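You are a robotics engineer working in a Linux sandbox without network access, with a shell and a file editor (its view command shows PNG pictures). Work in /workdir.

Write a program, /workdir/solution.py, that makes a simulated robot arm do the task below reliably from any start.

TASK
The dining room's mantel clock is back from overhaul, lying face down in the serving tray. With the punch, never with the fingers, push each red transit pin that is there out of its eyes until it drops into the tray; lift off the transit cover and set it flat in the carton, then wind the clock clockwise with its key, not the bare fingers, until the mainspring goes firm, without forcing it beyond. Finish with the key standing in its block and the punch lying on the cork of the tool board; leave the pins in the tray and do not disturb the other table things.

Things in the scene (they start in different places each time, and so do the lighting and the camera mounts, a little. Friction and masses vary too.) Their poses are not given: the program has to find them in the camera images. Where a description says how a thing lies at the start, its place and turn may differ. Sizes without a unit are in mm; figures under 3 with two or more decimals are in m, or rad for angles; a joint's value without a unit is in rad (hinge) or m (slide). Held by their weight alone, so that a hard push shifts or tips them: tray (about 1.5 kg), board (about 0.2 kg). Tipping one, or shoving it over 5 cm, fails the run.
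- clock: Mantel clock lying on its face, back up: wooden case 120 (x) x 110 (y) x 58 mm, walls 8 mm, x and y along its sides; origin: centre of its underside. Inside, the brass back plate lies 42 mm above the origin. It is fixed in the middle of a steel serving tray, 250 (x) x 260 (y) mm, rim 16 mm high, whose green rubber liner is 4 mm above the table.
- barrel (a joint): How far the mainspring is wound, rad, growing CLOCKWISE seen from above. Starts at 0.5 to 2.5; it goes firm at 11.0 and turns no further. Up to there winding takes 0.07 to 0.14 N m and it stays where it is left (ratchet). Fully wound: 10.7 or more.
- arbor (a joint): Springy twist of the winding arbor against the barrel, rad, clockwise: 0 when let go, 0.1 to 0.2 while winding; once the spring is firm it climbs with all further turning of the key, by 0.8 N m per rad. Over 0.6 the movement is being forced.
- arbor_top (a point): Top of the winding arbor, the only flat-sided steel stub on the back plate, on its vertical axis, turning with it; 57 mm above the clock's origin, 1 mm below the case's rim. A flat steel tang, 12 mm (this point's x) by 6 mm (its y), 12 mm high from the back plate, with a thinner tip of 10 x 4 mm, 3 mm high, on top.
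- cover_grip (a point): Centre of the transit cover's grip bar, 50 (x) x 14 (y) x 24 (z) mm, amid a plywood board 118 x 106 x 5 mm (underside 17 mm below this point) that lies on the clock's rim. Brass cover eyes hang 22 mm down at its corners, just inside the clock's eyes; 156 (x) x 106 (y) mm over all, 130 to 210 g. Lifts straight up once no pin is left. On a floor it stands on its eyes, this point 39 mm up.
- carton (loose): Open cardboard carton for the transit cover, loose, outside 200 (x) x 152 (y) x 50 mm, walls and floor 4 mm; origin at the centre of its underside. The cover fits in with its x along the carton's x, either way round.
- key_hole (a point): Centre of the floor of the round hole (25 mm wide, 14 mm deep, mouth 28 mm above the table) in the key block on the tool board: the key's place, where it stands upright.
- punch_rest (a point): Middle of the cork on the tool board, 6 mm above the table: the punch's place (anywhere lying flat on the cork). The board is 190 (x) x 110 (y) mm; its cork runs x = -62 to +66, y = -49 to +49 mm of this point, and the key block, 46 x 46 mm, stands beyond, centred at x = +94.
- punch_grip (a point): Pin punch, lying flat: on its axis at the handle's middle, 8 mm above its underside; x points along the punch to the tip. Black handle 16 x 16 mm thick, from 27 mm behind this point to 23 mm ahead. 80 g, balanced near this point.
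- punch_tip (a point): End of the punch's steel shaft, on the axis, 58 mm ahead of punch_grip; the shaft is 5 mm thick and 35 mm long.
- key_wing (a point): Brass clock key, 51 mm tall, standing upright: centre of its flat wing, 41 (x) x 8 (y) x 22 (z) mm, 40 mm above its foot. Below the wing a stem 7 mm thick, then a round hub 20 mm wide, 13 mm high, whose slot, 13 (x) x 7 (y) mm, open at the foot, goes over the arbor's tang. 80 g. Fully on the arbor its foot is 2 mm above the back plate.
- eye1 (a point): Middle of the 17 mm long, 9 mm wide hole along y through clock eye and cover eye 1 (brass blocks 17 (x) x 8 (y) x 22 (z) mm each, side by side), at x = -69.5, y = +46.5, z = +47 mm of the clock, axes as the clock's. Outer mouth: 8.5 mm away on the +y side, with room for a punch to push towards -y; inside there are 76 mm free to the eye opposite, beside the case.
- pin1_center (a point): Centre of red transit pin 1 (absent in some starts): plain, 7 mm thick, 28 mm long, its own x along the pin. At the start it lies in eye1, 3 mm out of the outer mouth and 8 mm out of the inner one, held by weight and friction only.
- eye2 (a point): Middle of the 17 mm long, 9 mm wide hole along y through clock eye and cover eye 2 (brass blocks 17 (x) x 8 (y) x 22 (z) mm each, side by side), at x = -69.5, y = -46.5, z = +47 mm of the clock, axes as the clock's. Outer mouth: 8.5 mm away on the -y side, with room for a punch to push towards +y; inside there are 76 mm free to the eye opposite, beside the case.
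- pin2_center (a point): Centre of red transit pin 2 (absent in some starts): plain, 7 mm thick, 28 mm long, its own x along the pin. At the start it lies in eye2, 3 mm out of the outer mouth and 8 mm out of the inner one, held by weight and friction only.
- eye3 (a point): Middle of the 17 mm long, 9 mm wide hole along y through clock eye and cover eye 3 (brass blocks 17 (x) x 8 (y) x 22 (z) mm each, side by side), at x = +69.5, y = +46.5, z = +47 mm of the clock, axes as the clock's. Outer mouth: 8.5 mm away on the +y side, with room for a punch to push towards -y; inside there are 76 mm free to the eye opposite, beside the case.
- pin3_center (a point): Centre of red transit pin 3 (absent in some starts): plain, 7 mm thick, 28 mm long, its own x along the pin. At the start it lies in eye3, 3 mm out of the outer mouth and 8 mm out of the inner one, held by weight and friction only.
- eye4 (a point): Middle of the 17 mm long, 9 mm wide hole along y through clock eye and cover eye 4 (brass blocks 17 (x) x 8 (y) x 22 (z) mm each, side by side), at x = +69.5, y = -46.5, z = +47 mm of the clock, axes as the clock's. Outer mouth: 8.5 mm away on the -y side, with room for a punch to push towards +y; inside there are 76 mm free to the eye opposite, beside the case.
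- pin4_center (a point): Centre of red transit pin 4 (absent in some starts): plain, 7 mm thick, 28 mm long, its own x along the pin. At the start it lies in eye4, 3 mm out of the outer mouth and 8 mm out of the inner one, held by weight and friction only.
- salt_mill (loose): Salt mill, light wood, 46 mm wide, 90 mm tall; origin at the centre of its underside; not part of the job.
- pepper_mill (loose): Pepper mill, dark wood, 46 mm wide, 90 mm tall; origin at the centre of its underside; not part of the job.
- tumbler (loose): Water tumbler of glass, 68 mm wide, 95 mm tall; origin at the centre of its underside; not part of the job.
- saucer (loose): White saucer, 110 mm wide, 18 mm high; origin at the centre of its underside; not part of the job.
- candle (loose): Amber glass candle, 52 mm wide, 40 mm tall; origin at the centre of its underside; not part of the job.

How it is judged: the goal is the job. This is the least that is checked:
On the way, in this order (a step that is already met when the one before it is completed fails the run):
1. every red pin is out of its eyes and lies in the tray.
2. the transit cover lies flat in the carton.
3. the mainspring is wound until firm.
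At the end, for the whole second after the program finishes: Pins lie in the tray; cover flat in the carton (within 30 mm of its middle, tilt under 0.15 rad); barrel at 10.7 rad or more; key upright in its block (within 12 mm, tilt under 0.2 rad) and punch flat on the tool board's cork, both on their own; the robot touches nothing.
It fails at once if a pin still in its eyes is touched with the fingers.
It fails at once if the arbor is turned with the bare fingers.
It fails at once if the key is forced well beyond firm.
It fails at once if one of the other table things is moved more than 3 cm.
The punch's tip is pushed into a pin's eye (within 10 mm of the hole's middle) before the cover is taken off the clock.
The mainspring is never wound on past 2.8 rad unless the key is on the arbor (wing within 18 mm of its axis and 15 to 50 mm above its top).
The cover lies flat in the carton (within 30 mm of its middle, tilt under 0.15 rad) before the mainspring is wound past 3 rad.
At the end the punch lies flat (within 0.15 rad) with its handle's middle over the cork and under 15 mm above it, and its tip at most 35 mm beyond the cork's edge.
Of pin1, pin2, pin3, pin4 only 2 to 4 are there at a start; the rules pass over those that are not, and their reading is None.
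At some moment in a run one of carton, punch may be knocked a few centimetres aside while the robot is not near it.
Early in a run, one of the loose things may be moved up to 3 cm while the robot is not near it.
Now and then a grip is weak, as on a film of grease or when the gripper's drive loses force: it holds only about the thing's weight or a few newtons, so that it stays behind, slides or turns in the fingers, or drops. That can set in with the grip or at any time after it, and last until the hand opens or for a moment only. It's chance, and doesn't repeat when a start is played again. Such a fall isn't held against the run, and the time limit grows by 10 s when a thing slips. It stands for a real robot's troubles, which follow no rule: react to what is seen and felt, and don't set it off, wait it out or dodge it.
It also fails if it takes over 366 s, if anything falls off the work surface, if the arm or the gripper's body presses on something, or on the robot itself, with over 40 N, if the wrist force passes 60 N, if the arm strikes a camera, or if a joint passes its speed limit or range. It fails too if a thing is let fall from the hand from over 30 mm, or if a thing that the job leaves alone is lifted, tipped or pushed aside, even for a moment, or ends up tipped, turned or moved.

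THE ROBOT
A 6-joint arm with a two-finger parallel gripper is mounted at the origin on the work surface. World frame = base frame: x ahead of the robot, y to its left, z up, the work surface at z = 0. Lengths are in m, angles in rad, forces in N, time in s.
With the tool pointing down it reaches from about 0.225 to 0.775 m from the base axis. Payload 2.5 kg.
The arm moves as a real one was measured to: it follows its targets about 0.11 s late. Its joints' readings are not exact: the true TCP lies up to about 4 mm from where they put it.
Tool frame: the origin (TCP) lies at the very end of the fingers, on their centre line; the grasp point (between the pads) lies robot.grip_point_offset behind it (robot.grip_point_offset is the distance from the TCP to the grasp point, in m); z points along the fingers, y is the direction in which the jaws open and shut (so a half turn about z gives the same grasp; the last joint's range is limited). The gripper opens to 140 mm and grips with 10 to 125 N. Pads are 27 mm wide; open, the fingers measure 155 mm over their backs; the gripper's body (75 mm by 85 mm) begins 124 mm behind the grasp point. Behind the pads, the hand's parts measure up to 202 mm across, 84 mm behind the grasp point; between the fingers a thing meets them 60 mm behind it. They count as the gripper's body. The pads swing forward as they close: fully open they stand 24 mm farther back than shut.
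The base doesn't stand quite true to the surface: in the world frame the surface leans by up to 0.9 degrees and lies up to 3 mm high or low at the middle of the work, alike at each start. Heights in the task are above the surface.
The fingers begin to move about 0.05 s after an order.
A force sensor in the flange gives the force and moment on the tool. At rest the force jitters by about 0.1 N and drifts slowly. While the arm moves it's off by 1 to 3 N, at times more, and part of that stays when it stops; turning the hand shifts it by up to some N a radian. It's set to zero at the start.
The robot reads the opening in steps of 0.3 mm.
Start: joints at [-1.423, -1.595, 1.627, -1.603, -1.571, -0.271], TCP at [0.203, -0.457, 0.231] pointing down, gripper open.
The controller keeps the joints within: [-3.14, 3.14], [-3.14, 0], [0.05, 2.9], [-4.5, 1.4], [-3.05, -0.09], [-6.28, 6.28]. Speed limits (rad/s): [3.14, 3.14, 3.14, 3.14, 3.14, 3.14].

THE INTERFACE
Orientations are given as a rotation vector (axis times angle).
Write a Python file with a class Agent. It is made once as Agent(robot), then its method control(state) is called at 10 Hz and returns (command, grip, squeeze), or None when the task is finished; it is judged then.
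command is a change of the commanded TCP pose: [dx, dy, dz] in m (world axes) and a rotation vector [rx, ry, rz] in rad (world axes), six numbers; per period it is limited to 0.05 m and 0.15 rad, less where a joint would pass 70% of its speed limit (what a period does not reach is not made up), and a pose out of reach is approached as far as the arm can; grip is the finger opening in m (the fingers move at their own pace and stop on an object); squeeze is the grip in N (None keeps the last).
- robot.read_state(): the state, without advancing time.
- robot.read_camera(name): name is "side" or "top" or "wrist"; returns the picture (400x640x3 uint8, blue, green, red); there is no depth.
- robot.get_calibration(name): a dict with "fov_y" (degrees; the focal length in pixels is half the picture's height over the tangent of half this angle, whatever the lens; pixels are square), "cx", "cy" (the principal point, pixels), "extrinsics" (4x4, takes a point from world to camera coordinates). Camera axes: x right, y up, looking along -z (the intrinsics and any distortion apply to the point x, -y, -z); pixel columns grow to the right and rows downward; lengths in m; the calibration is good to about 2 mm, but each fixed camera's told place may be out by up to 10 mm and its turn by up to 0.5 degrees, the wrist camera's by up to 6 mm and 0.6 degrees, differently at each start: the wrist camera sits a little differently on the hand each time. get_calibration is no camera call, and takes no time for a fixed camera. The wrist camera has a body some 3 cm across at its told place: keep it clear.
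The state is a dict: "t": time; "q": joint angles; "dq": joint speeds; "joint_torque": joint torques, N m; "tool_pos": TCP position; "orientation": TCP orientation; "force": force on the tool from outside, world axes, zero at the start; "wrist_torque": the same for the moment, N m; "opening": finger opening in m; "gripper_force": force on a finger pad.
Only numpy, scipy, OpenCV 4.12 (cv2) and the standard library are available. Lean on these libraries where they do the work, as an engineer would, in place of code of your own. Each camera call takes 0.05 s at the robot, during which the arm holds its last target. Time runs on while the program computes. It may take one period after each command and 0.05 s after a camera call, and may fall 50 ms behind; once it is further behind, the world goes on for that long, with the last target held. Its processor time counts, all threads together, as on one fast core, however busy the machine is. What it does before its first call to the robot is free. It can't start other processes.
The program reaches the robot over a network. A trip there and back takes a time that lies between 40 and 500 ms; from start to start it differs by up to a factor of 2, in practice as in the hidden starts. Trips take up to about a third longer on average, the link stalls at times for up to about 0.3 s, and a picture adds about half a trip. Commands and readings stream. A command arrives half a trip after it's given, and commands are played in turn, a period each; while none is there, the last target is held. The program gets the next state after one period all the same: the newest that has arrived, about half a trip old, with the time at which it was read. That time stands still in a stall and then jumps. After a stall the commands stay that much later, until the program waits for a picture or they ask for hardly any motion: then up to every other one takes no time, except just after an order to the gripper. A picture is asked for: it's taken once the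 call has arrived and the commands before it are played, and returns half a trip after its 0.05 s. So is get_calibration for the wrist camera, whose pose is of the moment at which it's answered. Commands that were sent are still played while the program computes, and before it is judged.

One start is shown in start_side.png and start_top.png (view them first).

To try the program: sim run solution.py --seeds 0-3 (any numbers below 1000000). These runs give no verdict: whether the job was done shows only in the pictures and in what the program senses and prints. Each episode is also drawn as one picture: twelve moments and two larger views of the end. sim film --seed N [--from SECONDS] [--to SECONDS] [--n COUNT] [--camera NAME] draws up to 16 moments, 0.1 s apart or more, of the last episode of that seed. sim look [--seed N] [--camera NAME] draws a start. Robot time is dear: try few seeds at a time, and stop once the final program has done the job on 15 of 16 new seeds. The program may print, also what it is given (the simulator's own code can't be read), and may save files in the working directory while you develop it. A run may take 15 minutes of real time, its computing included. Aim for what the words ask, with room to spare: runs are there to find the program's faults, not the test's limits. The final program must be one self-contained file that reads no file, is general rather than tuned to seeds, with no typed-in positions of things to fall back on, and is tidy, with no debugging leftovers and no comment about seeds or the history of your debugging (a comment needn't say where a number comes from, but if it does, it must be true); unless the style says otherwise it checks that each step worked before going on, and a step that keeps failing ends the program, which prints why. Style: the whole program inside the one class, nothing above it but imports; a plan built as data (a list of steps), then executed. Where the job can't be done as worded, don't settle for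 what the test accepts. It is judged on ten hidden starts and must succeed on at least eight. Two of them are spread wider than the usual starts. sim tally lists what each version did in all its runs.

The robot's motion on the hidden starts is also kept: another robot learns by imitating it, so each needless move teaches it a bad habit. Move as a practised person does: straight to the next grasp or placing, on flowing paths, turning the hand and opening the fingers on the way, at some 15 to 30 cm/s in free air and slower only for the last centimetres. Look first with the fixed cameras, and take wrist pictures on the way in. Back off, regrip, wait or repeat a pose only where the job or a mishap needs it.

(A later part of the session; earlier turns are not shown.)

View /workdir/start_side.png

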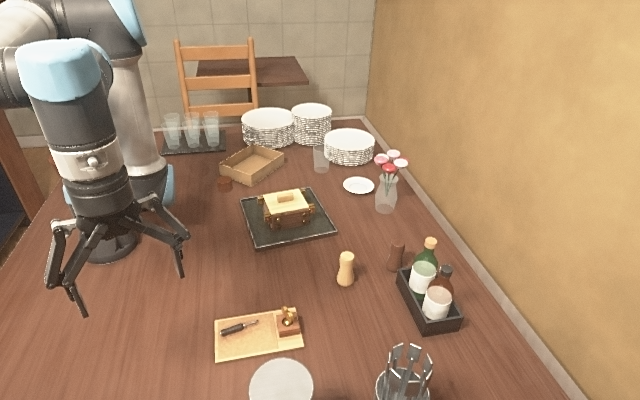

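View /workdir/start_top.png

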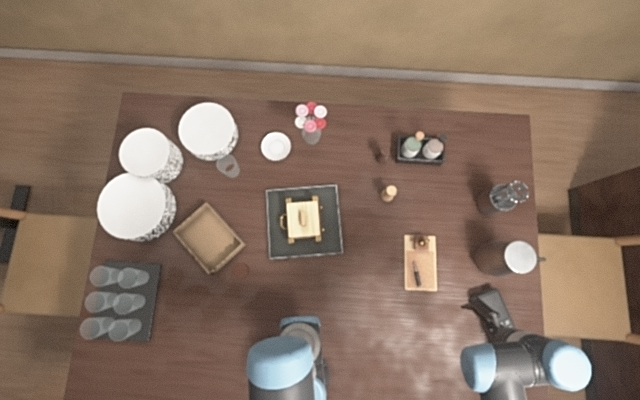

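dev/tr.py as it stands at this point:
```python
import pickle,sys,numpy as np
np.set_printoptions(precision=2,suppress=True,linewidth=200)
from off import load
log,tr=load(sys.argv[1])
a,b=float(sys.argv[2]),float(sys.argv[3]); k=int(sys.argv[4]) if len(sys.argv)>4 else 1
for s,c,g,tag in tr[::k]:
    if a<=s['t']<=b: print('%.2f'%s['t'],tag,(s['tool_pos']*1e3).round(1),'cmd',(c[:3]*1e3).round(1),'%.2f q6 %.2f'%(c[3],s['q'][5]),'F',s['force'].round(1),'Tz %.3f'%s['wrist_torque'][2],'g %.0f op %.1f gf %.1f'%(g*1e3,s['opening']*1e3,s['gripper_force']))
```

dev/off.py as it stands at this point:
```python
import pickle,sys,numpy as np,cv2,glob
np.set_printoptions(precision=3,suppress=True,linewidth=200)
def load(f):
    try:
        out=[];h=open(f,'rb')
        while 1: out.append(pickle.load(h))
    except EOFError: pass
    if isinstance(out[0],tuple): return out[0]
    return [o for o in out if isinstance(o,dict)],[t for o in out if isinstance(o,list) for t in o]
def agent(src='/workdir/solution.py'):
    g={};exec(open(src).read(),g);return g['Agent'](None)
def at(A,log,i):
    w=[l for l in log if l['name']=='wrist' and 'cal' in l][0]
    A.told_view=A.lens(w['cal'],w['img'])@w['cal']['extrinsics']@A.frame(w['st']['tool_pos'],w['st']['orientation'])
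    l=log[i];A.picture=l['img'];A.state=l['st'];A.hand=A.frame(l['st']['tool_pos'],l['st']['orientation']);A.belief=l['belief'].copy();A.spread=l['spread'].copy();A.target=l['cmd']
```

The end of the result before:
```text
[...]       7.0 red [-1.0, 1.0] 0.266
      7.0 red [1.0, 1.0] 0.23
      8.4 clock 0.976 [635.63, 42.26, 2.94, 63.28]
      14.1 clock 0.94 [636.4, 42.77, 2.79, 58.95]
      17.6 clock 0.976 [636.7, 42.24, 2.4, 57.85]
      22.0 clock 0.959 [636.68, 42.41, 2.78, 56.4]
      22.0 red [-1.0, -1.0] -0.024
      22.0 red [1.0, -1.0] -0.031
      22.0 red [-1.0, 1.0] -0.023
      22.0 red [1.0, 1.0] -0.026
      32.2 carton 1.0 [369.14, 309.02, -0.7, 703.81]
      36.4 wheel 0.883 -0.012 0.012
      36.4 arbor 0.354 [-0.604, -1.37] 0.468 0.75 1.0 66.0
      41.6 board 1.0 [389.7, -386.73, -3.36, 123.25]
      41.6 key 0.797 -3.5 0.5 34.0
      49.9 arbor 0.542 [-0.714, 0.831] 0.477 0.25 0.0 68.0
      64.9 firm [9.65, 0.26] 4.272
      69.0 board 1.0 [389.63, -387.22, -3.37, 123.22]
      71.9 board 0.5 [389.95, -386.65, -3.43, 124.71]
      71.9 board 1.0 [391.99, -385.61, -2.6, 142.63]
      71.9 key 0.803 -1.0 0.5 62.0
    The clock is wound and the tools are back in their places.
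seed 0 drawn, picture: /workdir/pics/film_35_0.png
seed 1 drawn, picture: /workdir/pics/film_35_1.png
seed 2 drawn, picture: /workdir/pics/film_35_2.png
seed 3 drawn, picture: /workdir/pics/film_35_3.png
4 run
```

```bash
cd /workdir; python3 dev/tr.py data/r_6116026247.pkl 4.4 5.6;  python3 dev/tr.py data/r_6116026247.pkl 43.5 46.3; python3 dev/tr.py data/r_6116026400.pkl 27.5 30.5 2; cd dev; python3 - <<'E'
from off import *
rows=[]
for f in ['6116026247','6116027290','6116027380']:
    log,_=load(f'../data/r_{f}.pkl');g=lambda t:[l['img'] for l in log if l['tag']==t]
    z=lambda im,x,y,w:cv2.resize(im[y:y+w,x:x+w],(480,480),interpolation=cv2.INTER_CUBIC)
    rows.append(np.hstack([z(g('find arbor')[0],260,70,120),z(g('take key')[0],280,100,80),z(g('seat key')[0],265,150,110),z(g('return key')[0],265,150,110)]))
cv2.imwrite('../m.png',np.vstack(rows))
E
```

View /workdir/m.png

View /workdir/pics/film_35_1.png

```text
4.42 take punch [ 484.4 -216.8   15.6] cmd [ 484.1 -216.6    7.3] -3.74 q6 3.06 F [-0.1 -9.4 -0.7] Tz 0.072 g 36 op 35.9 gf 0.0
4.52 take punch [ 484.1 -216.6   10.6] cmd [ 484.1 -216.6    7.3] -3.74 q6 3.06 F [  0.7 -10.3  -0.2] Tz 0.070 g 0 op 35.9 gf 0.0
4.62 take punch [ 484.  -216.6    8.1] cmd [ 484.1 -216.6    7.3] -3.74 q6 3.06 F [  0.4 -10.4   0. ] Tz 0.072 g 0 op 35.9 gf 0.0
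4.72 take punch [ 484.1 -216.6    7.4] cmd [ 484.1 -216.6    7.3] -3.74 q6 3.06 F [ 0.4 -9.9  0.2] Tz 0.070 g 0 op 35.9 gf 0.0
4.82 take punch [ 484.1 -216.6    7.3] cmd [ 484.1 -216.6    7.3] -3.74 q6 3.06 F [ 2.1 -7.7  2. ] Tz 0.076 g 0 op 15.6 gf 2.4
4.92 push pins [ 484.3 -216.8    7.6] cmd [ 484.1 -216.6   10.7] -3.74 q6 3.06 F [ 0.2 -9.5  4.9] Tz 0.081 g 0 op 12.2 gf 61.3
5.02 push pins [ 484.3 -216.8    7.6] cmd [ 484.1 -216.6   20.8] -3.74 q6 3.06 F [ 0.  -9.9  4.7] Tz 0.077 g 0 op 12.2 gf 61.3
5.12 push pins [ 484.2 -216.7    7.4] cmd [ 484.1 -216.6   37.7] -3.74 q6 3.06 F [  0.2 -10.2   0.3] Tz 0.067 g 0 op 15.3 gf 10.9
5.22 push pins [ 484.  -216.5    9.2] cmd [ 484.1 -216.6   61.3] -3.73 q6 3.06 F [  0.8 -10.6  -1.4] Tz 0.078 g 0 op 15.6 gf 7.0
5.32 push pins [ 483.9 -216.5   15.3] cmd [ 485.3 -213.4   84.9] -3.72 q6 3.06 F [  1.1 -10.1  -3.3] Tz 0.088 g 0 op 15.6 gf 5.9
5.42 take punch [ 484.  -216.5   28.1] cmd [ 485.3 -213.4   88.2] -3.72 q6 3.06 F [ 0.1 -9.7 -2.4] Tz 0.067 g 36 op 0.7 gf 0.0
5.53 take punch [ 484.2 -216.5   49.5] cmd [ 487.1 -214.9   93.5] -3.72 q6 3.06 F [  0.4 -11.1   0.2] Tz 0.076 g 36 op 0.0 gf 0.0
43.79 seat key [561.5 117.5 103.6] cmd [563.4 114.1 102.8] 5.19 q6 -5.20 F [-0.9  0.2 -0.7] Tz 0.007 g 0 op 6.8 gf 24.2
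43.88 seat key [561.5 117.5 103.6] cmd [565.8 109.9 101.6] 5.21 q6 -5.20 F [-0.8  0.1 -0.6] Tz 0.008 g 0 op 6.8 gf 24.2
43.88 seat key [561.5 117.5 103.6] cmd [569.  104.3  99.9] 5.24 q6 -5.20 F [-0.8  0.1 -0.6] Tz 0.008 g 0 op 6.8 gf 24.2
44.09 seat key [562.8 115.2 103. ] cmd [572.1  99.   97.9] 5.27 q6 -5.21 F [-0.5  0.  -1.5] Tz 0.011 g 0 op 6.8 gf 24.2
44.19 seat key [564.1 113.  102.4] cmd [574.1  95.4  96. ] 5.29 q6 -5.23 F [ 0.1  1.4 -1. ] Tz 0.010 g 0 op 6.8 gf 24.2
44.28 seat key [566.2 109.3 101.3] cmd [575.2  93.5  94. ] 5.30 q6 -5.26 F [-0.3  1.6 -1.6] Tz 0.011 g 0 op 6.8 gf 24.2
44.38 seat key [569.2 104.   99.6] cmd [575.5  93.   92. ] 5.31 q6 -5.30 F [-1.9  0.  -1.7] Tz -0.001 g 0 op 6.8 gf 24.2
44.49 seat key [572.2  98.8  97.5] cmd [575.5  93.   90.2] 5.31 q6 -5.33 F [-0.5  0.6 -1.3] Tz 0.012 g 0 op 6.8 gf 24.2
44.59 seat key [574.1  95.4  95.6] cmd [575.5  93.   88.7] 5.31 q6 -5.36 F [-0.4 -0.   0.2] Tz 0.011 g 0 op 6.8 gf 24.2
44.68 seat key [575.   93.8  93.7] cmd [575.5  93.   87.8] 5.31 q6 -5.37 F [-1.5  0.3 -0.6] Tz 0.015 g 0 op 6.8 gf 24.2
44.78 seat key [575.4  93.1  91.8] cmd [575.5  93.   87.3] 5.31 q6 -5.38 F [-1.7  0.7 -1.1] Tz 0.011 g 0 op 6.8 gf 24.2
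44.88 seat key [575.7  93.   90.6] cmd [575.5  93.   87.2] 5.31 q6 -5.38 F [-3.8  0.7 11.1] Tz 0.020 g 0 op 6.8 gf 25.4
44.98 seat key [576.2  93.   89.9] cmd [575.5  93.   87.2] 5.31 q6 -5.38 F [-4.7  0.9 18.2] Tz 0.022 g 0 op 6.8 gf 26.1
45.09 seat key [576.4  93.   89.5] cmd [575.5  93.   87.2] 5.31 q6 -5.38 F [-6.4  0.3 23. ] Tz 0.027 g 0 op 6.8 gf 26.6
45.18 seat key [576.5  93.   89.3] cmd [575.5  93.   87.2] 5.31 q6 -5.38 F [-6.5  0.4 24.5] Tz 0.027 g 0 op 6.8 gf 26.7
45.28 seat key [576.5  93.1  89.2] cmd [575.5  93.   87.2] 5.31 q6 -5.38 F [-6.6  0.5 24.6] Tz 0.023 g 0 op 6.8 gf 26.7
45.35 seat key [576.5  93.   89.2] cmd [575.5  93.   87.2] 5.31 q6 -5.38 F [-6.9  0.2 24.6] Tz 0.030 g 0 op 6.8 gf 26.7
45.49 seat key [576.5  93.   89.2] cmd [575.5  93.   87.2] 5.31 q6 -5.38 F [-6.4  0.2 24.6] Tz 0.022 g 0 op 6.8 gf 26.7
45.58 seat key [576.5  93.   89.2] cmd [575.5  93.   87.2] 5.31 q6 -5.38 F [-6.7  0.4 24.4] Tz 0.021 g 0 op 6.8 gf 26.7
45.69 return key [576.5  93.   89.2] cmd [575.5  93.   88. ] 5.31 q6 -5.38 F [-7.   0.1 24.4] Tz 0.015 g 0 op 6.8 gf 26.7
46.10 return key [576.5  93.   89.2] cmd [575.5  93.   90.2] 5.31 q6 -5.38 F [-7.1  0.4 24.7] Tz 0.022 g 0 op 6.8 gf 26.7
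46.21 return key [576.5  93.   89.2] cmd [575.5  93.   94. ] 5.31 q6 -5.38 F [-6.4  0.6 24. ] Tz 0.019 g 0 op 6.8 gf 26.7
27.57 take cover [ 469.6 -102.4  115. ] cmd [496.7  -9.2 115. ] 3.46 q6 -3.95 F [-4.7  1.6  0.4] Tz -0.023 g 40 op 40.0 gf 0.0
27.77 take cover [484.8 -50.7 115. ] cmd [512.   42.6 115. ] 3.46 q6 -3.84 F [-5.5  0.9  0.5] Tz -0.018 g 40 op 40.0 gf 0.0
27.98 take cover [500.1   1.1 115.1] cmd [527.   93.5 114.1] 3.46 q6 -3.73 F [-5.4  0.5 -0.1] Tz -0.014 g 40 op 40.0 gf 0.0
28.18 take cover [516.   55.  115.1] cmd [537.4 128.9 104.1] 3.46 q6 -3.61 F [-5.7  1.9  0.2] Tz -0.026 g 40 op 40.0 gf 0.0
28.38 take cover [529.7 101.4 112.5] cmd [540.5 139.3  87. ] 3.46 q6 -3.52 F [-5.   0.9 -0. ] Tz -0.005 g 40 op 40.0 gf 0.0
28.57 take cover [538.3 131.5 100.7] cmd [540.5 139.3  75.7] 3.46 q6 -3.46 F [-4.6  1.5  0.8] Tz -0.011 g 40 op 40.0 gf 0.0
28.77 take cover [540.4 139.1  84.4] cmd [540.5 139.3  72.3] 3.46 q6 -3.45 F [-4.3  1.1  0.5] Tz -0.011 g 40 op 40.0 gf 0.0
28.98 take cover [540.5 139.3  74.8] cmd [540.5 139.3  72.3] 3.46 q6 -3.45 F [-4.5  1.8  0. ] Tz -0.026 g 0 op 40.0 gf 0.0
29.46 stow cover [540.6 139.3  72.4] cmd [540.5 139.3  75.3] 3.46 q6 -3.45 F [-4.3  1.4  1.8] Tz -0.022 g 0 op 12.9 gf 21.6
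29.66 stow cover [540.4 139.3  72.7] cmd [540.5 139.3  84.3] 3.46 q6 -3.45 F [-4.2  2.  -2.4] Tz -0.028 g 0 op 12.9 gf 21.3
29.86 stow cover [540.3 139.2  76.9] cmd [540.5 139.3  98.9] 3.46 q6 -3.45 F [-4.  -0.1 -5.6] Tz 0.074 g 0 op 12.9 gf 20.9
30.06 stow cover [539.7 139.2  86.5] cmd [536.9 146.  124.3] 3.47 q6 -3.45 F [-7.   0.7 -8.2] Tz -0.045 g 0 op 12.9 gf 21.0
30.26 stow cover [539.2 140.  104.2] cmd [521.2 174.6 143. ] 3.52 q6 -3.45 F [ -6.7   0.4 -10.8] Tz -0.051 g 0 op 12.9 gf 23.1
30.46 stow cover [533.1 151.8 128.7] cmd [496.2 220.3 145. ] 3.60 q6 -3.45 F [ -2.   -1.1 -12.8] Tz -0.152 g 0 op 12.9 gf 32.4
```

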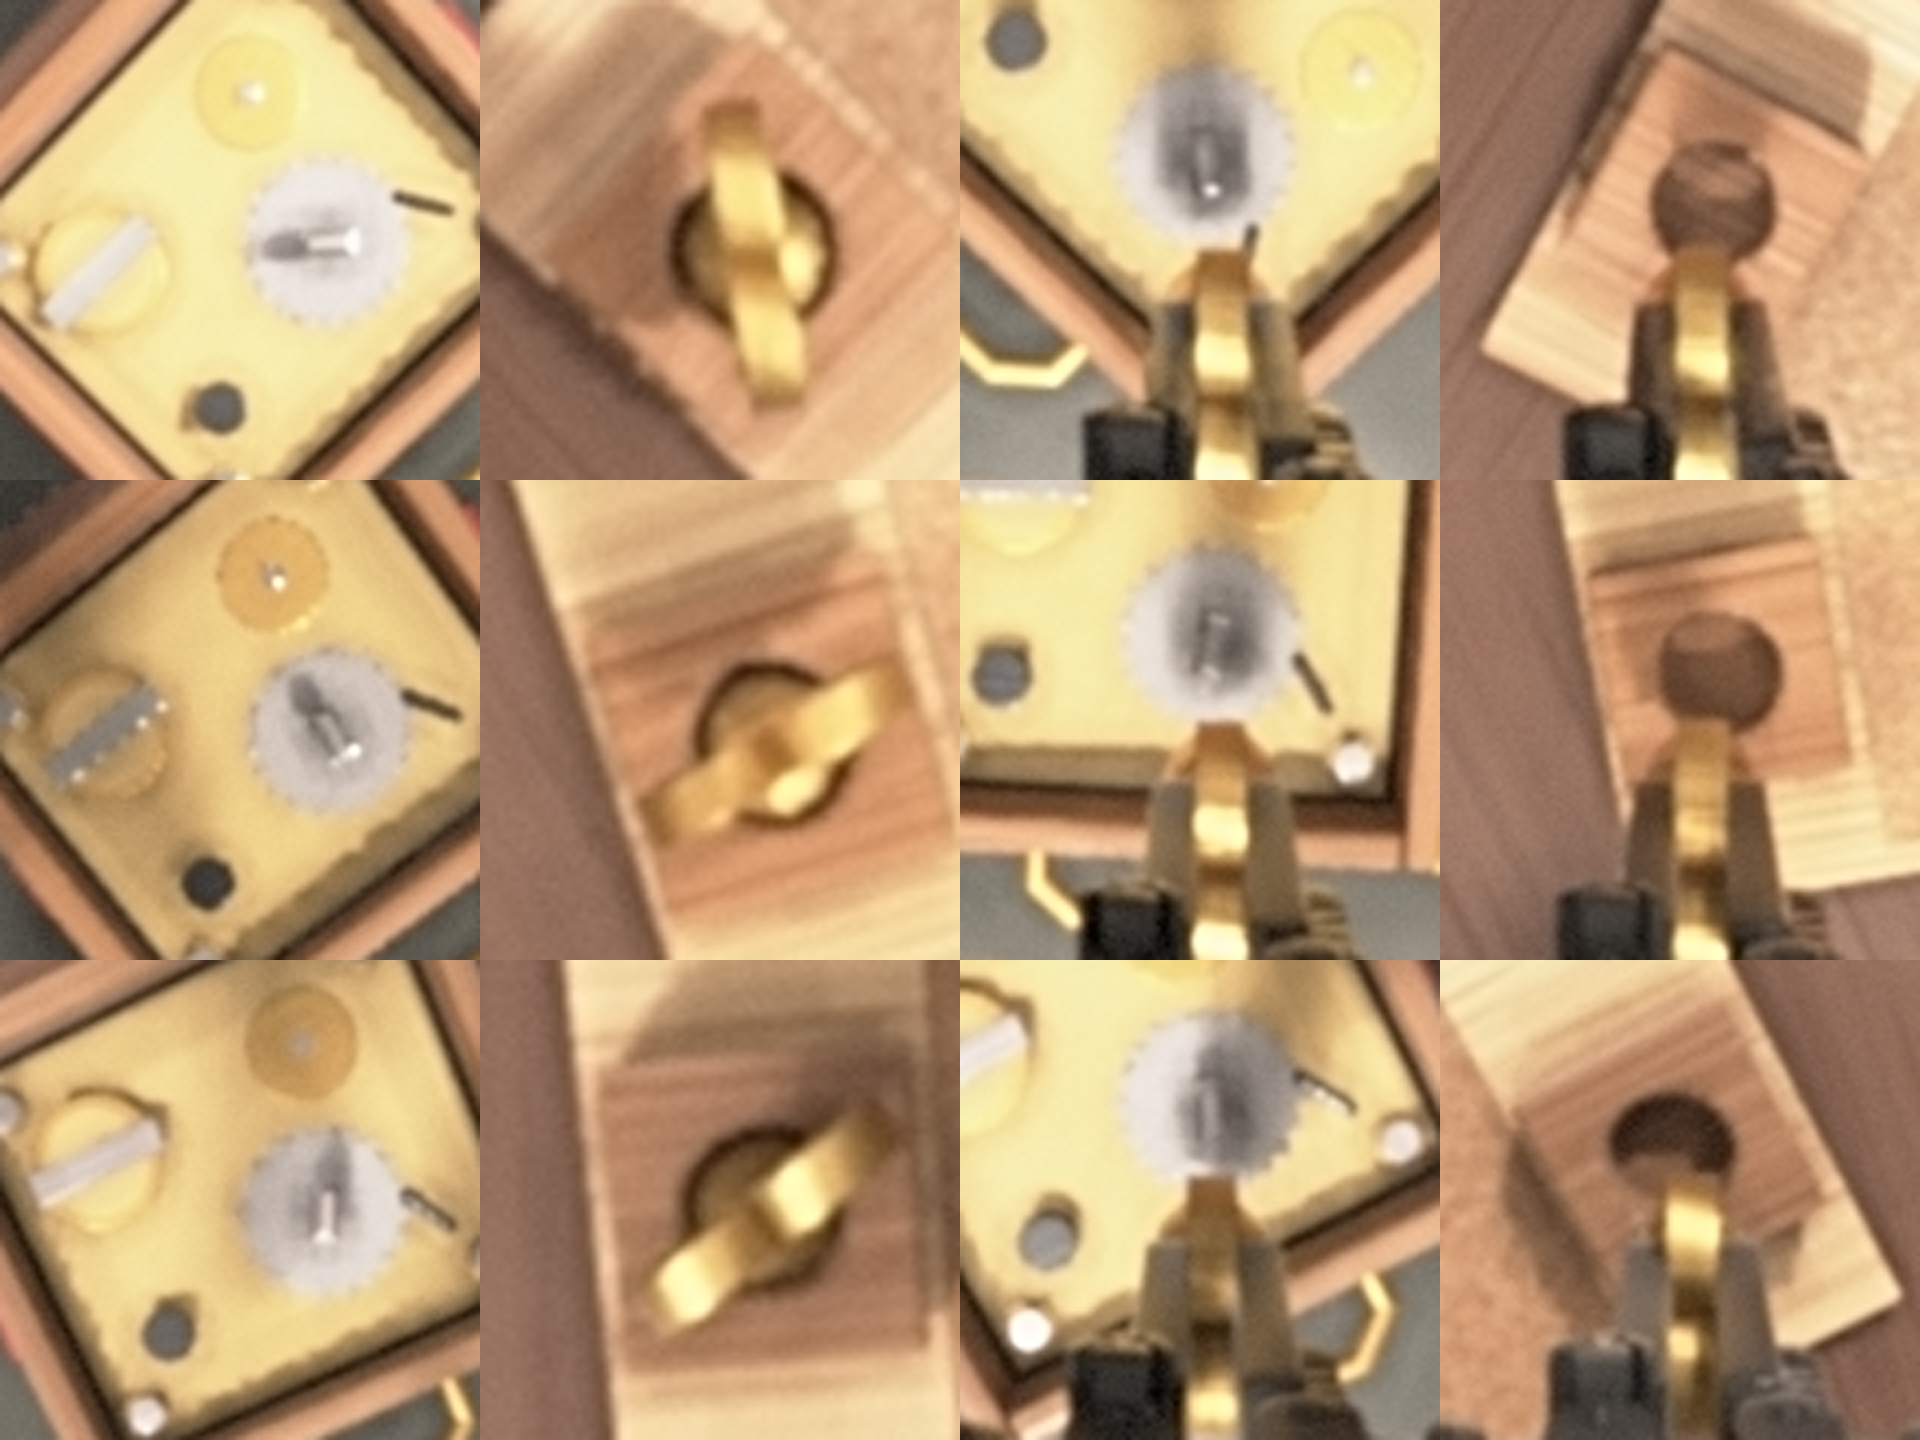

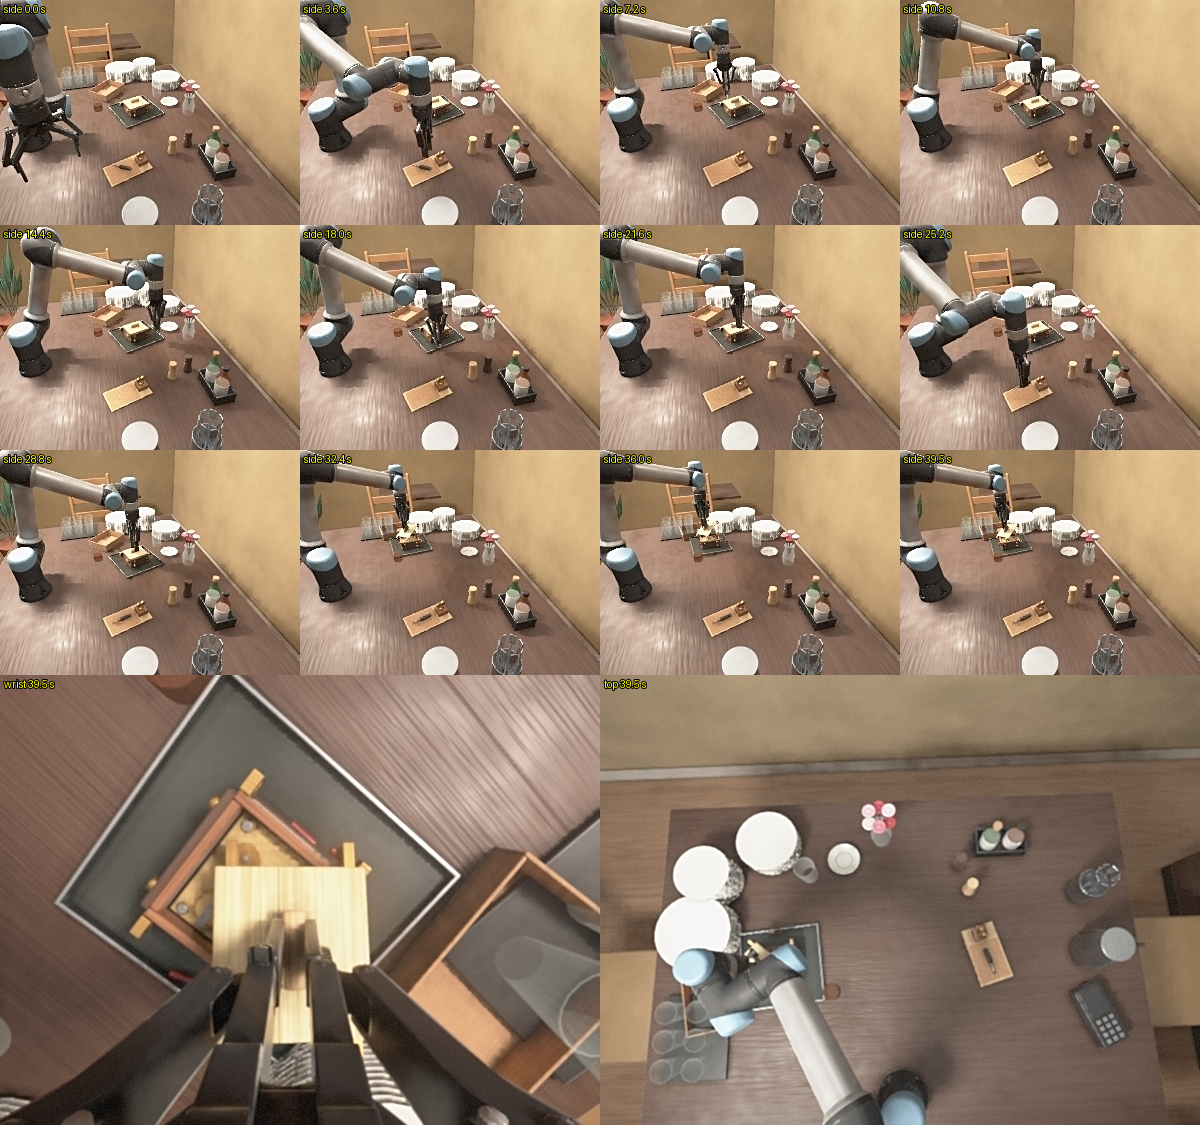

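```bash
cd /workdir; python3 dev/tr.py data/r_6116027380.pkl 50.5 66.5 2| cut -c1-130; cd dev; cat > arb.py <<'E'
from off import *
A=agent()
def items():
    for f in sorted(glob.glob('../data/r_*')):
        log,_=load(f)
        if 'name' not in log[0]: continue
        for i,l in enumerate(log):
            if l['tag'] in('find arbor',) or (f[-14:-4] in('5698384391','5697816370') and i in(len(log)-4,len(log)-3)):
                at(A,log,i); yield f,i
def centre():
    v=A.world_view()@A.body('clock');b=A.brassiness();c=np.array([-.0125,.011])
    for _ in range(3):
        p=A.flatten(b,v@A.frame((*c,0)),.0435,(.021,.021),.0005);x,y=A.grid(p,.0005);r=np.hypot(x,y)
        bg=np.median(p[(r>.0185)&(r<.0205)]);w=np.clip((.8*bg-p)/(.5*bg),0,1)*(r<.0195);c=c+[(w*x).sum()/w.sum(),(w*y).sum()/w.sum()]
    return c,np.sqrt(w.sum()*.25/np.pi),v
if __name__=='__main__':
  ims=[];ps=[]
  for f,i in items():
    c,R,v=centre();print(f,c*1e3,R)
    p=A.flatten(cv2.cvtColor(A.picture,6),v@A.frame((*c,0)),.056,(.012,.012),.0001);p=cv2.normalize(p,None,0,255,32);ims.append(p)
    q=A.flatten(A.picture[...,0],v@A.frame((*c,0)),.0435,(.021,.021),.000175);ps.append(cv2.normalize(q,None,0,255,32))
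  cv2.imwrite('../m.png',np.vstack([np.hstack(ims),np.hstack(ps)]))
E
python3 arb.py
```

View /workdir/m.png

```text
50.62 seat key [628.4  63.7  97.7] cmd [623.2  52.8  90.1] 4.33 q6 -4.43 F [ 0.5 -0.9 -0.5] Tz 0.010 g 0 op 6.4 gf 27.7
50.82 seat key [624.4  55.3  93.8] cmd [623.2  52.8  86.8] 4.33 q6 -4.45 F [ 0.1 -0.3 -1.5] Tz 0.001 g 0 op 6.4 gf 27.7
51.02 seat key [623.8  53.1  90.8] cmd [623.2  52.8  85.5] 4.33 q6 -4.46 F [-1.5  0.9 13. ] Tz 0.026 g 0 op 6.4 gf 29.1
51.21 seat key [623.8  53.3  88. ] cmd [623.2  52.8  85.5] 4.33 q6 -4.46 F [-0.8  2.4 13.7] Tz 0.025 g 0 op 6.4 gf 29.2
51.42 seat key [623.3  53.2  85.7] cmd [623.2  52.8  85.5] 4.33 q6 -4.46 F [ 1.5  1.3 -0.7] Tz 0.019 g 0 op 6.4 gf 27.8
51.61 seat key [623.3  53.2  85.5] cmd [623.2  52.8  85.5] 4.33 q6 -4.46 F [ 1.7  1.2 -1.1] Tz 0.027 g 0 op 6.4 gf 27.8
51.82 seat key [623.3  53.2  85.5] cmd [623.2  52.8  85.2] 4.33 q6 -4.46 F [ 1.8  1.2 -1. ] Tz 0.016 g 0 op 6.4 gf 27.8
52.02 seat key [623.3  53.2  85.5] cmd [623.2  52.8  83.2] 4.33 q6 -4.46 F [ 1.3  1.6 -0.8] Tz 0.020 g 0 op 6.4 gf 27.8
52.22 seat key [623.3  53.2  85.1] cmd [623.2  52.8  79.9] 4.33 q6 -4.46 F [ 1.6  1.5 -0.9] Tz 0.014 g 0 op 6.4 gf 27.8
52.42 seat key [623.4  53.2  83.1] cmd [623.2  52.8  78.2] 4.33 q6 -4.46 F [ 0.9  2.1 -0.6] Tz 0.009 g 0 op 6.4 gf 27.8
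52.62 wind [623.4  53.3  80. ] cmd [623.2  52.8  78. ] 4.29 q6 -4.46 F [ 1.2  2.4 -0.6] Tz 0.009 g 0 op 6.4 gf 27.8
52.81 wind [623.7  53.2  79.2] cmd [623.2  52.8  78. ] 4.12 q6 -4.46 F [-1.2  1.5 11. ] Tz 0.015 g 0 op 6.4 gf 28.9
53.02 wind [624.   53.2  79.1] cmd [623.2  52.8  78. ] 3.84 q6 -4.41 F [ 1.3  1.8 10.1] Tz 0.026 g 0 op 6.4 gf 29.4
53.21 wind [624.2  53.1  79.2] cmd [623.2  52.8  78. ] 3.56 q6 -4.24 F [3.6 1.7 9.2] Tz 0.093 g 0 op 6.4 gf 29.3
53.42 wind [624.5  52.8  79.2] cmd [623.2  52.8  78. ] 3.28 q6 -3.96 F [ 4.8 -2.1  7. ] Tz 0.152 g 0 op 6.4 gf 29.2
53.62 wind [624.5  52.5  79.2] cmd [623.2  52.8  78. ] 3.00 q6 -3.68 F [ 4.9 -4.2  8.5] Tz 0.149 g 0 op 6.4 gf 29.3
53.82 wind [624.4  52.2  79.2] cmd [623.2  52.8  78. ] 2.72 q6 -3.40 F [ 3.6 -6.1  8. ] Tz 0.135 g 0 op 6.4 gf 29.4
54.01 wind [624.3  52.   79.2] cmd [623.2  52.8  78. ] 2.44 q6 -3.13 F [ 0.1 -7.1  8.5] Tz 0.152 g 0 op 6.4 gf 29.4
54.22 wind [624.1  51.8  79.2] cmd [623.2  52.8  78. ] 2.16 q6 -2.85 F [-1.1 -6.8  9.8] Tz 0.150 g 0 op 6.4 gf 29.6
54.42 wind [624.   51.8  79.2] cmd [623.2  52.8  78. ] 1.88 q6 -2.57 F [-1.6 -6.7 10. ] Tz 0.155 g 0 op 6.4 gf 29.7
54.62 wind [623.8  51.8  79.2] cmd [623.2  52.8  78. ] 1.60 q6 -2.29 F [-3.4 -7.  13.5] Tz 0.138 g 0 op 6.4 gf 29.8
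54.81 wind [623.7  51.9  79.1] cmd [623.2  52.8  78. ] 1.32 q6 -2.02 F [-4.9 -5.8 13.1] Tz 0.149 g 0 op 6.4 gf 29.9
55.02 wind [623.5  52.1  79.1] cmd [623.2  52.8  78. ] 1.04 q6 -1.73 F [-6.9 -4.3 14.5] Tz 0.158 g 0 op 6.4 gf 29.9
55.21 wind [623.5  52.3  79.1] cmd [623.2  52.8  78. ] 0.76 q6 -1.46 F [-7.  -3.5 15.2] Tz 0.156 g 0 op 6.4 gf 30.0
55.42 wind [623.4  52.6  79.1] cmd [623.2  52.8  78. ] 0.48 q6 -1.17 F [-7.8 -0.5 15.2] Tz 0.160 g 0 op 6.4 gf 30.0
55.62 wind [623.4  52.9  79.1] cmd [623.2  52.8  78. ] 0.20 q6 -0.89 F [-7.6  1.6 14.9] Tz 0.161 g 0 op 6.4 gf 30.0
55.81 wind [623.4  53.1  79.1] cmd [623.2  52.8  78. ] -0.08 q6 -0.62 F [-7.3  2.6 13.3] Tz 0.166 g 0 op 6.4 gf 30.0
56.02 wind [623.6  53.4  79.1] cmd [623.2  52.8  78. ] -0.36 q6 -0.33 F [-4.6  2.8 14.3] Tz 0.171 g 0 op 6.4 gf 29.9
56.21 wind [623.7  53.6  79.1] cmd [623.2  52.8  78. ] -0.64 q6 -0.06 F [-3.4  4.5 11.6] Tz 0.173 g 0 op 6.4 gf 29.8
56.42 wind [623.9  53.6  79.1] cmd [623.2  52.8  78. ] -0.92 q6 0.23 F [-1.5  5.4 10.8] Tz 0.178 g 0 op 6.4 gf 29.7
56.62 wind [624.   53.6  79.1] cmd [623.2  52.8  78. ] -1.20 q6 0.51 F [0.7 6.  9.7] Tz 0.185 g 0 op 6.4 gf 29.6
56.81 wind [624.2  53.5  79.2] cmd [623.2  52.8  78. ] -1.48 q6 0.78 F [1.9 3.6 8.4] Tz 0.172 g 0 op 6.4 gf 29.5
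57.01 wind [624.3  53.3  79.2] cmd [623.2  52.8  78. ] -1.76 q6 1.06 F [3.5 3.2 9.3] Tz 0.183 g 0 op 6.4 gf 29.4
57.21 wind [624.4  53.2  79.2] cmd [623.2  52.8  78. ] -2.04 q6 1.34 F [3.4 2.3 9.6] Tz 0.181 g 0 op 6.4 gf 29.4
57.42 wind [624.4  53.   79.2] cmd [623.2  52.8  78. ] -2.32 q6 1.63 F [4.  0.4 6.9] Tz 0.186 g 0 op 6.4 gf 29.3
57.62 wind [624.5  52.8  79.2] cmd [623.2  52.8  78. ] -2.60 q6 1.91 F [ 4.5 -0.7  6.9] Tz 0.177 g 0 op 6.4 gf 29.3
57.82 wind [624.5  52.5  79.2] cmd [623.2  52.8  78. ] -2.88 q6 2.19 F [ 4.9 -3.3  6.2] Tz 0.194 g 0 op 6.4 gf 29.3
58.02 wind [624.4  52.3  79.2] cmd [623.2  52.8  78. ] -3.16 q6 2.47 F [ 3.7 -3.7  7.3] Tz 0.177 g 0 op 6.4 gf 29.4
58.22 wind [624.4  52.1  79.2] cmd [623.2  52.8  78. ] -3.44 q6 2.75 F [ 2.5 -5.   9.1] Tz 0.188 g 0 op 6.4 gf 29.4
58.42 wind [624.3  52.   79.2] cmd [623.2  52.8  78. ] -3.68 q6 3.03 F [ 2.1 -6.7  8.1] Tz 0.187 g 0 op 6.4 gf 29.5
58.62 wind [624.1  51.8  79.2] cmd [623.2  52.8  78. ] -3.83 q6 3.31 F [ 0.2 -8.1  9.4] Tz 0.182 g 0 op 6.4 gf 29.5
58.82 wind [624.   51.8  79.2] cmd [623.2  52.8  78. ] -3.90 q6 3.54 F [-1.  -5.7  9.7] Tz 0.169 g 0 op 6.4 gf 29.6
59.01 wind [623.9  51.8  79.2] cmd [623.2  52.8  78. ] -3.95 q6 3.69 F [-1.9 -7.3 11. ] Tz 0.155 g 0 op 6.4 gf 29.7
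59.22 wind [623.9  51.8  79.2] cmd [623.2  52.8  78. ] -4.00 q6 3.76 F [-2.5 -7.7 11.3] Tz 0.150 g 0 op 6.4 gf 29.7
59.42 wind [623.9  51.8  79.2] cmd [623.2  52.8  78. ] -4.05 q6 3.82 F [-3.3 -7.6 11.7] Tz 0.147 g 0 op 6.4 gf 29.7
59.62 wind [623.8  51.8  79.2] cmd [623.2  52.8  78. ] -4.10 q6 3.87 F [-3.2 -7.  12.5] Tz 0.141 g 0 op 6.4 gf 29.7
59.82 wind [623.8  51.8  79.2] cmd [623.2  52.8  78. ] -4.15 q6 3.92 F [-3.5 -7.1 11.8] Tz 0.153 g 0 op 6.4 gf 29.8
60.02 wind [623.8  51.8  79.2] cmd [623.2  52.8  78. ] -4.20 q6 3.97 F [-4.2 -7.2 12.6] Tz 0.153 g 0 op 6.4 gf 29.8
60.22 wind [623.8  51.9  79.2] cmd [623.2  52.8  78. ] -4.25 q6 4.02 F [-4.2 -6.8 12.1] Tz 0.147 g 0 op 6.4 gf 29.8
60.42 wind [623.7  51.9  79.2] cmd [623.2  52.8  78. ] -4.30 q6 4.07 F [-4.9 -7.3 12.2] Tz 0.152 g 0 op 6.4 gf 29.8
60.62 wind [623.7  51.9  79.2] cmd [623.2  52.8  78. ] -4.35 q6 4.12 F [-4.3 -6.8 11.9] Tz 0.140 g 0 op 6.4 gf 29.8
60.82 wind [623.7  51.9  79.2] cmd [623.2  52.8  78. ] -4.40 q6 4.17 F [-5.4 -6.5 13.5] Tz 0.153 g 0 op 6.4 gf 29.9
61.02 wind [623.7  52.   79.1] cmd [623.2  52.8  78. ] -4.45 q6 4.22 F [-5.1 -5.9 12.9] Tz 0.149 g 0 op 6.4 gf 29.9
61.21 wind [623.6  52.   79.1] cmd [623.2  52.8  78. ] -4.50 q6 4.26 F [-5.5 -6.4 12.8] Tz 0.142 g 0 op 6.4 gf 29.9
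61.42 wind [623.6  52.   79.1] cmd [623.2  52.8  78. ] -4.55 q6 4.32 F [-5.3 -5.7 13.7] Tz 0.141 g 0 op 6.4 gf 29.9
61.62 wind [623.6  52.   79.1] cmd [623.2  52.8  78. ] -4.60 q6 4.37 F [-5.6 -5.4 13.6] Tz 0.150 g 0 op 6.4 gf 29.9
61.82 wind [623.6  52.1  79.1] cmd [623.2  52.8  78. ] -4.65 q6 4.42 F [-5.9 -5.  13.1] Tz 0.146 g 0 op 6.4 gf 29.9
62.02 wind [623.6  52.1  79.1] cmd [623.2  52.8  78. ] -4.70 q6 4.47 F [-6.1 -4.9 13.1] Tz 0.155 g 0 op 6.4 gf 29.9
62.21 wind [623.5  52.1  79.1] cmd [623.2  52.8  78. ] -4.75 q6 4.51 F [-6.  -4.9 14. ] Tz 0.148 g 0 op 6.4 gf 29.9
62.42 wind [623.5  52.2  79.1] cmd [623.2  52.8  78. ] -4.80 q6 4.57 F [-6.7 -4.5 13.9] Tz 0.143 g 0 op 6.4 gf 29.9
62.62 wind [623.5  52.2  79.1] cmd [623.2  52.8  78. ] -4.85 q6 4.62 F [-7.4 -4.7 14.5] Tz 0.150 g 0 op 6.4 gf 30.0
62.81 wind [623.5  52.3  79.1] cmd [623.2  52.8  78. ] -4.90 q6 4.66 F [-7.  -4.1 13.8] Tz 0.154 g 0 op 6.4 gf 30.0
63.02 wind [623.5  52.3  79.1] cmd [623.2  52.8  78. ] -4.95 q6 4.72 F [-8.6 -3.6 14.4] Tz 0.167 g 0 op 6.4 gf 30.0
63.22 wind [623.5  52.3  79.1] cmd [623.2  52.8  78. ] -5.00 q6 4.77 F [-7.5 -3.1 15. ] Tz 0.153 g 0 op 6.4 gf 30.0
63.41 wind [623.5  52.4  79.1] cmd [623.2  52.8  78. ] -5.05 q6 4.81 F [-7.  -2.9 14.6] Tz 0.152 g 0 op 6.4 gf 30.0
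63.62 wind [623.4  52.4  79.1] cmd [623.2  52.8  78. ] -5.10 q6 4.87 F [-8.1 -2.8 14.3] Tz 0.165 g 0 op 6.4 gf 30.0
63.82 wind [623.4  52.5  79.1] cmd [623.2  52.8  78. ] -5.15 q6 4.92 F [-7.6 -1.8 14.5] Tz 0.152 g 0 op 6.4 gf 30.0
64.02 wind [623.4  52.5  79.1] cmd [623.2  52.8  78. ] -5.20 q6 4.97 F [-8.1 -2.8 13.7] Tz 0.157 g 0 op 6.4 gf 30.0
64.22 wind [623.4  52.6  79.1] cmd [623.2  52.8  78. ] -5.25 q6 5.02 F [-7.5 -2.5 14.9] Tz 0.171 g 0 op 6.4 gf 30.0
64.42 wind [623.4  52.6  79.1] cmd [623.2  52.8  78. ] -5.30 q6 5.07 F [-7.6 -2.5 14.6] Tz 0.202 g 0 op 6.4 gf 30.0
64.61 wind [623.4  52.7  79.1] cmd [623.2  52.8  78. ] -5.35 q6 5.11 F [-7.7 -1.5 14.4] Tz 0.232 g 0 op 6.4 gf 30.0
64.82 wind [623.4  52.7  79.1] cmd [623.2  52.8  78. ] -5.40 q6 5.17 F [-8.3 -1.4 14.5] Tz 0.247 g 0 op 6.4 gf 30.0
65.02 wind [623.4  52.8  79.1] cmd [623.2  52.8  78. ] -5.33 q6 5.22 F [-8.7 -0.3 14.4] Tz 0.284 g 0 op 6.4 gf 30.0
65.22 wind [623.4  52.8  79.1] cmd [623.2  52.8  78. ] -5.17 q6 5.26 F [-8.4 -1.3 15. ] Tz 0.281 g 0 op 6.4 gf 30.1
65.42 wind [623.4  52.7  79.1] cmd [623.2  52.8  78. ] -5.08 q6 5.19 F [-7.7 -1.3 13.2] Tz 0.238 g 0 op 6.4 gf 30.0
65.62 return key [623.6  52.7  79.1] cmd [623.2  52.8  78.7] -5.07 q6 5.05 F [-4.6 -0.7 13.1] Tz 0.158 g 0 op 6.4 gf 29.9
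65.82 return key [623.7  52.6  79.1] cmd [623.2  52.8  84.7] -5.07 q6 4.96 F [-4.5 -1.5 11.6] Tz 0.111 g 0 op 6.4 gf 29.8
66.02 return key [623.5  52.6  79.5] cmd [622.7  51.6 105.2] -5.07 q6 4.94 F [-0.6 -2.2  1.2] Tz 0.104 g 0 op 6.4 gf 29.2
66.22 return key [623.   52.7  84.2] cmd [616.2  34.3 130.2] -5.07 q6 4.94 F [-0.6 -1.3 -5.1] Tz 0.102 g 0 op 6.4 gf 29.2
66.42 return key [622.5  51.3 103. ] cmd [600.7  -7.1 140. ] -5.07 q6 4.94 F [-1.4  0.9 -2.8] Tz 0.013 g 0 op 6.4 gf 29.5
../data/r_5697816370.pkl [-12.269  11.146] 17.315277
../data/r_5697816370.pkl [-12.487  11.86 ] 17.38548
../data/r_5698384391.pkl [-12.566  11.479] 17.43349
../data/r_5698384391.pkl [-12.211  12.363] 17.504042
../data/r_6116026247.pkl [-11.559  11.535] 17.388926
../data/r_6116027290.pkl [-11.556  11.191] 17.073317
../data/r_6116027380.pkl [-12.313  12.146] 17.280611
[ WARN:0@1.017] global loadsave.cpp:1063 imwrite_ Unsupported depth image for selected encoder is fallbacked to CV_8U.
```

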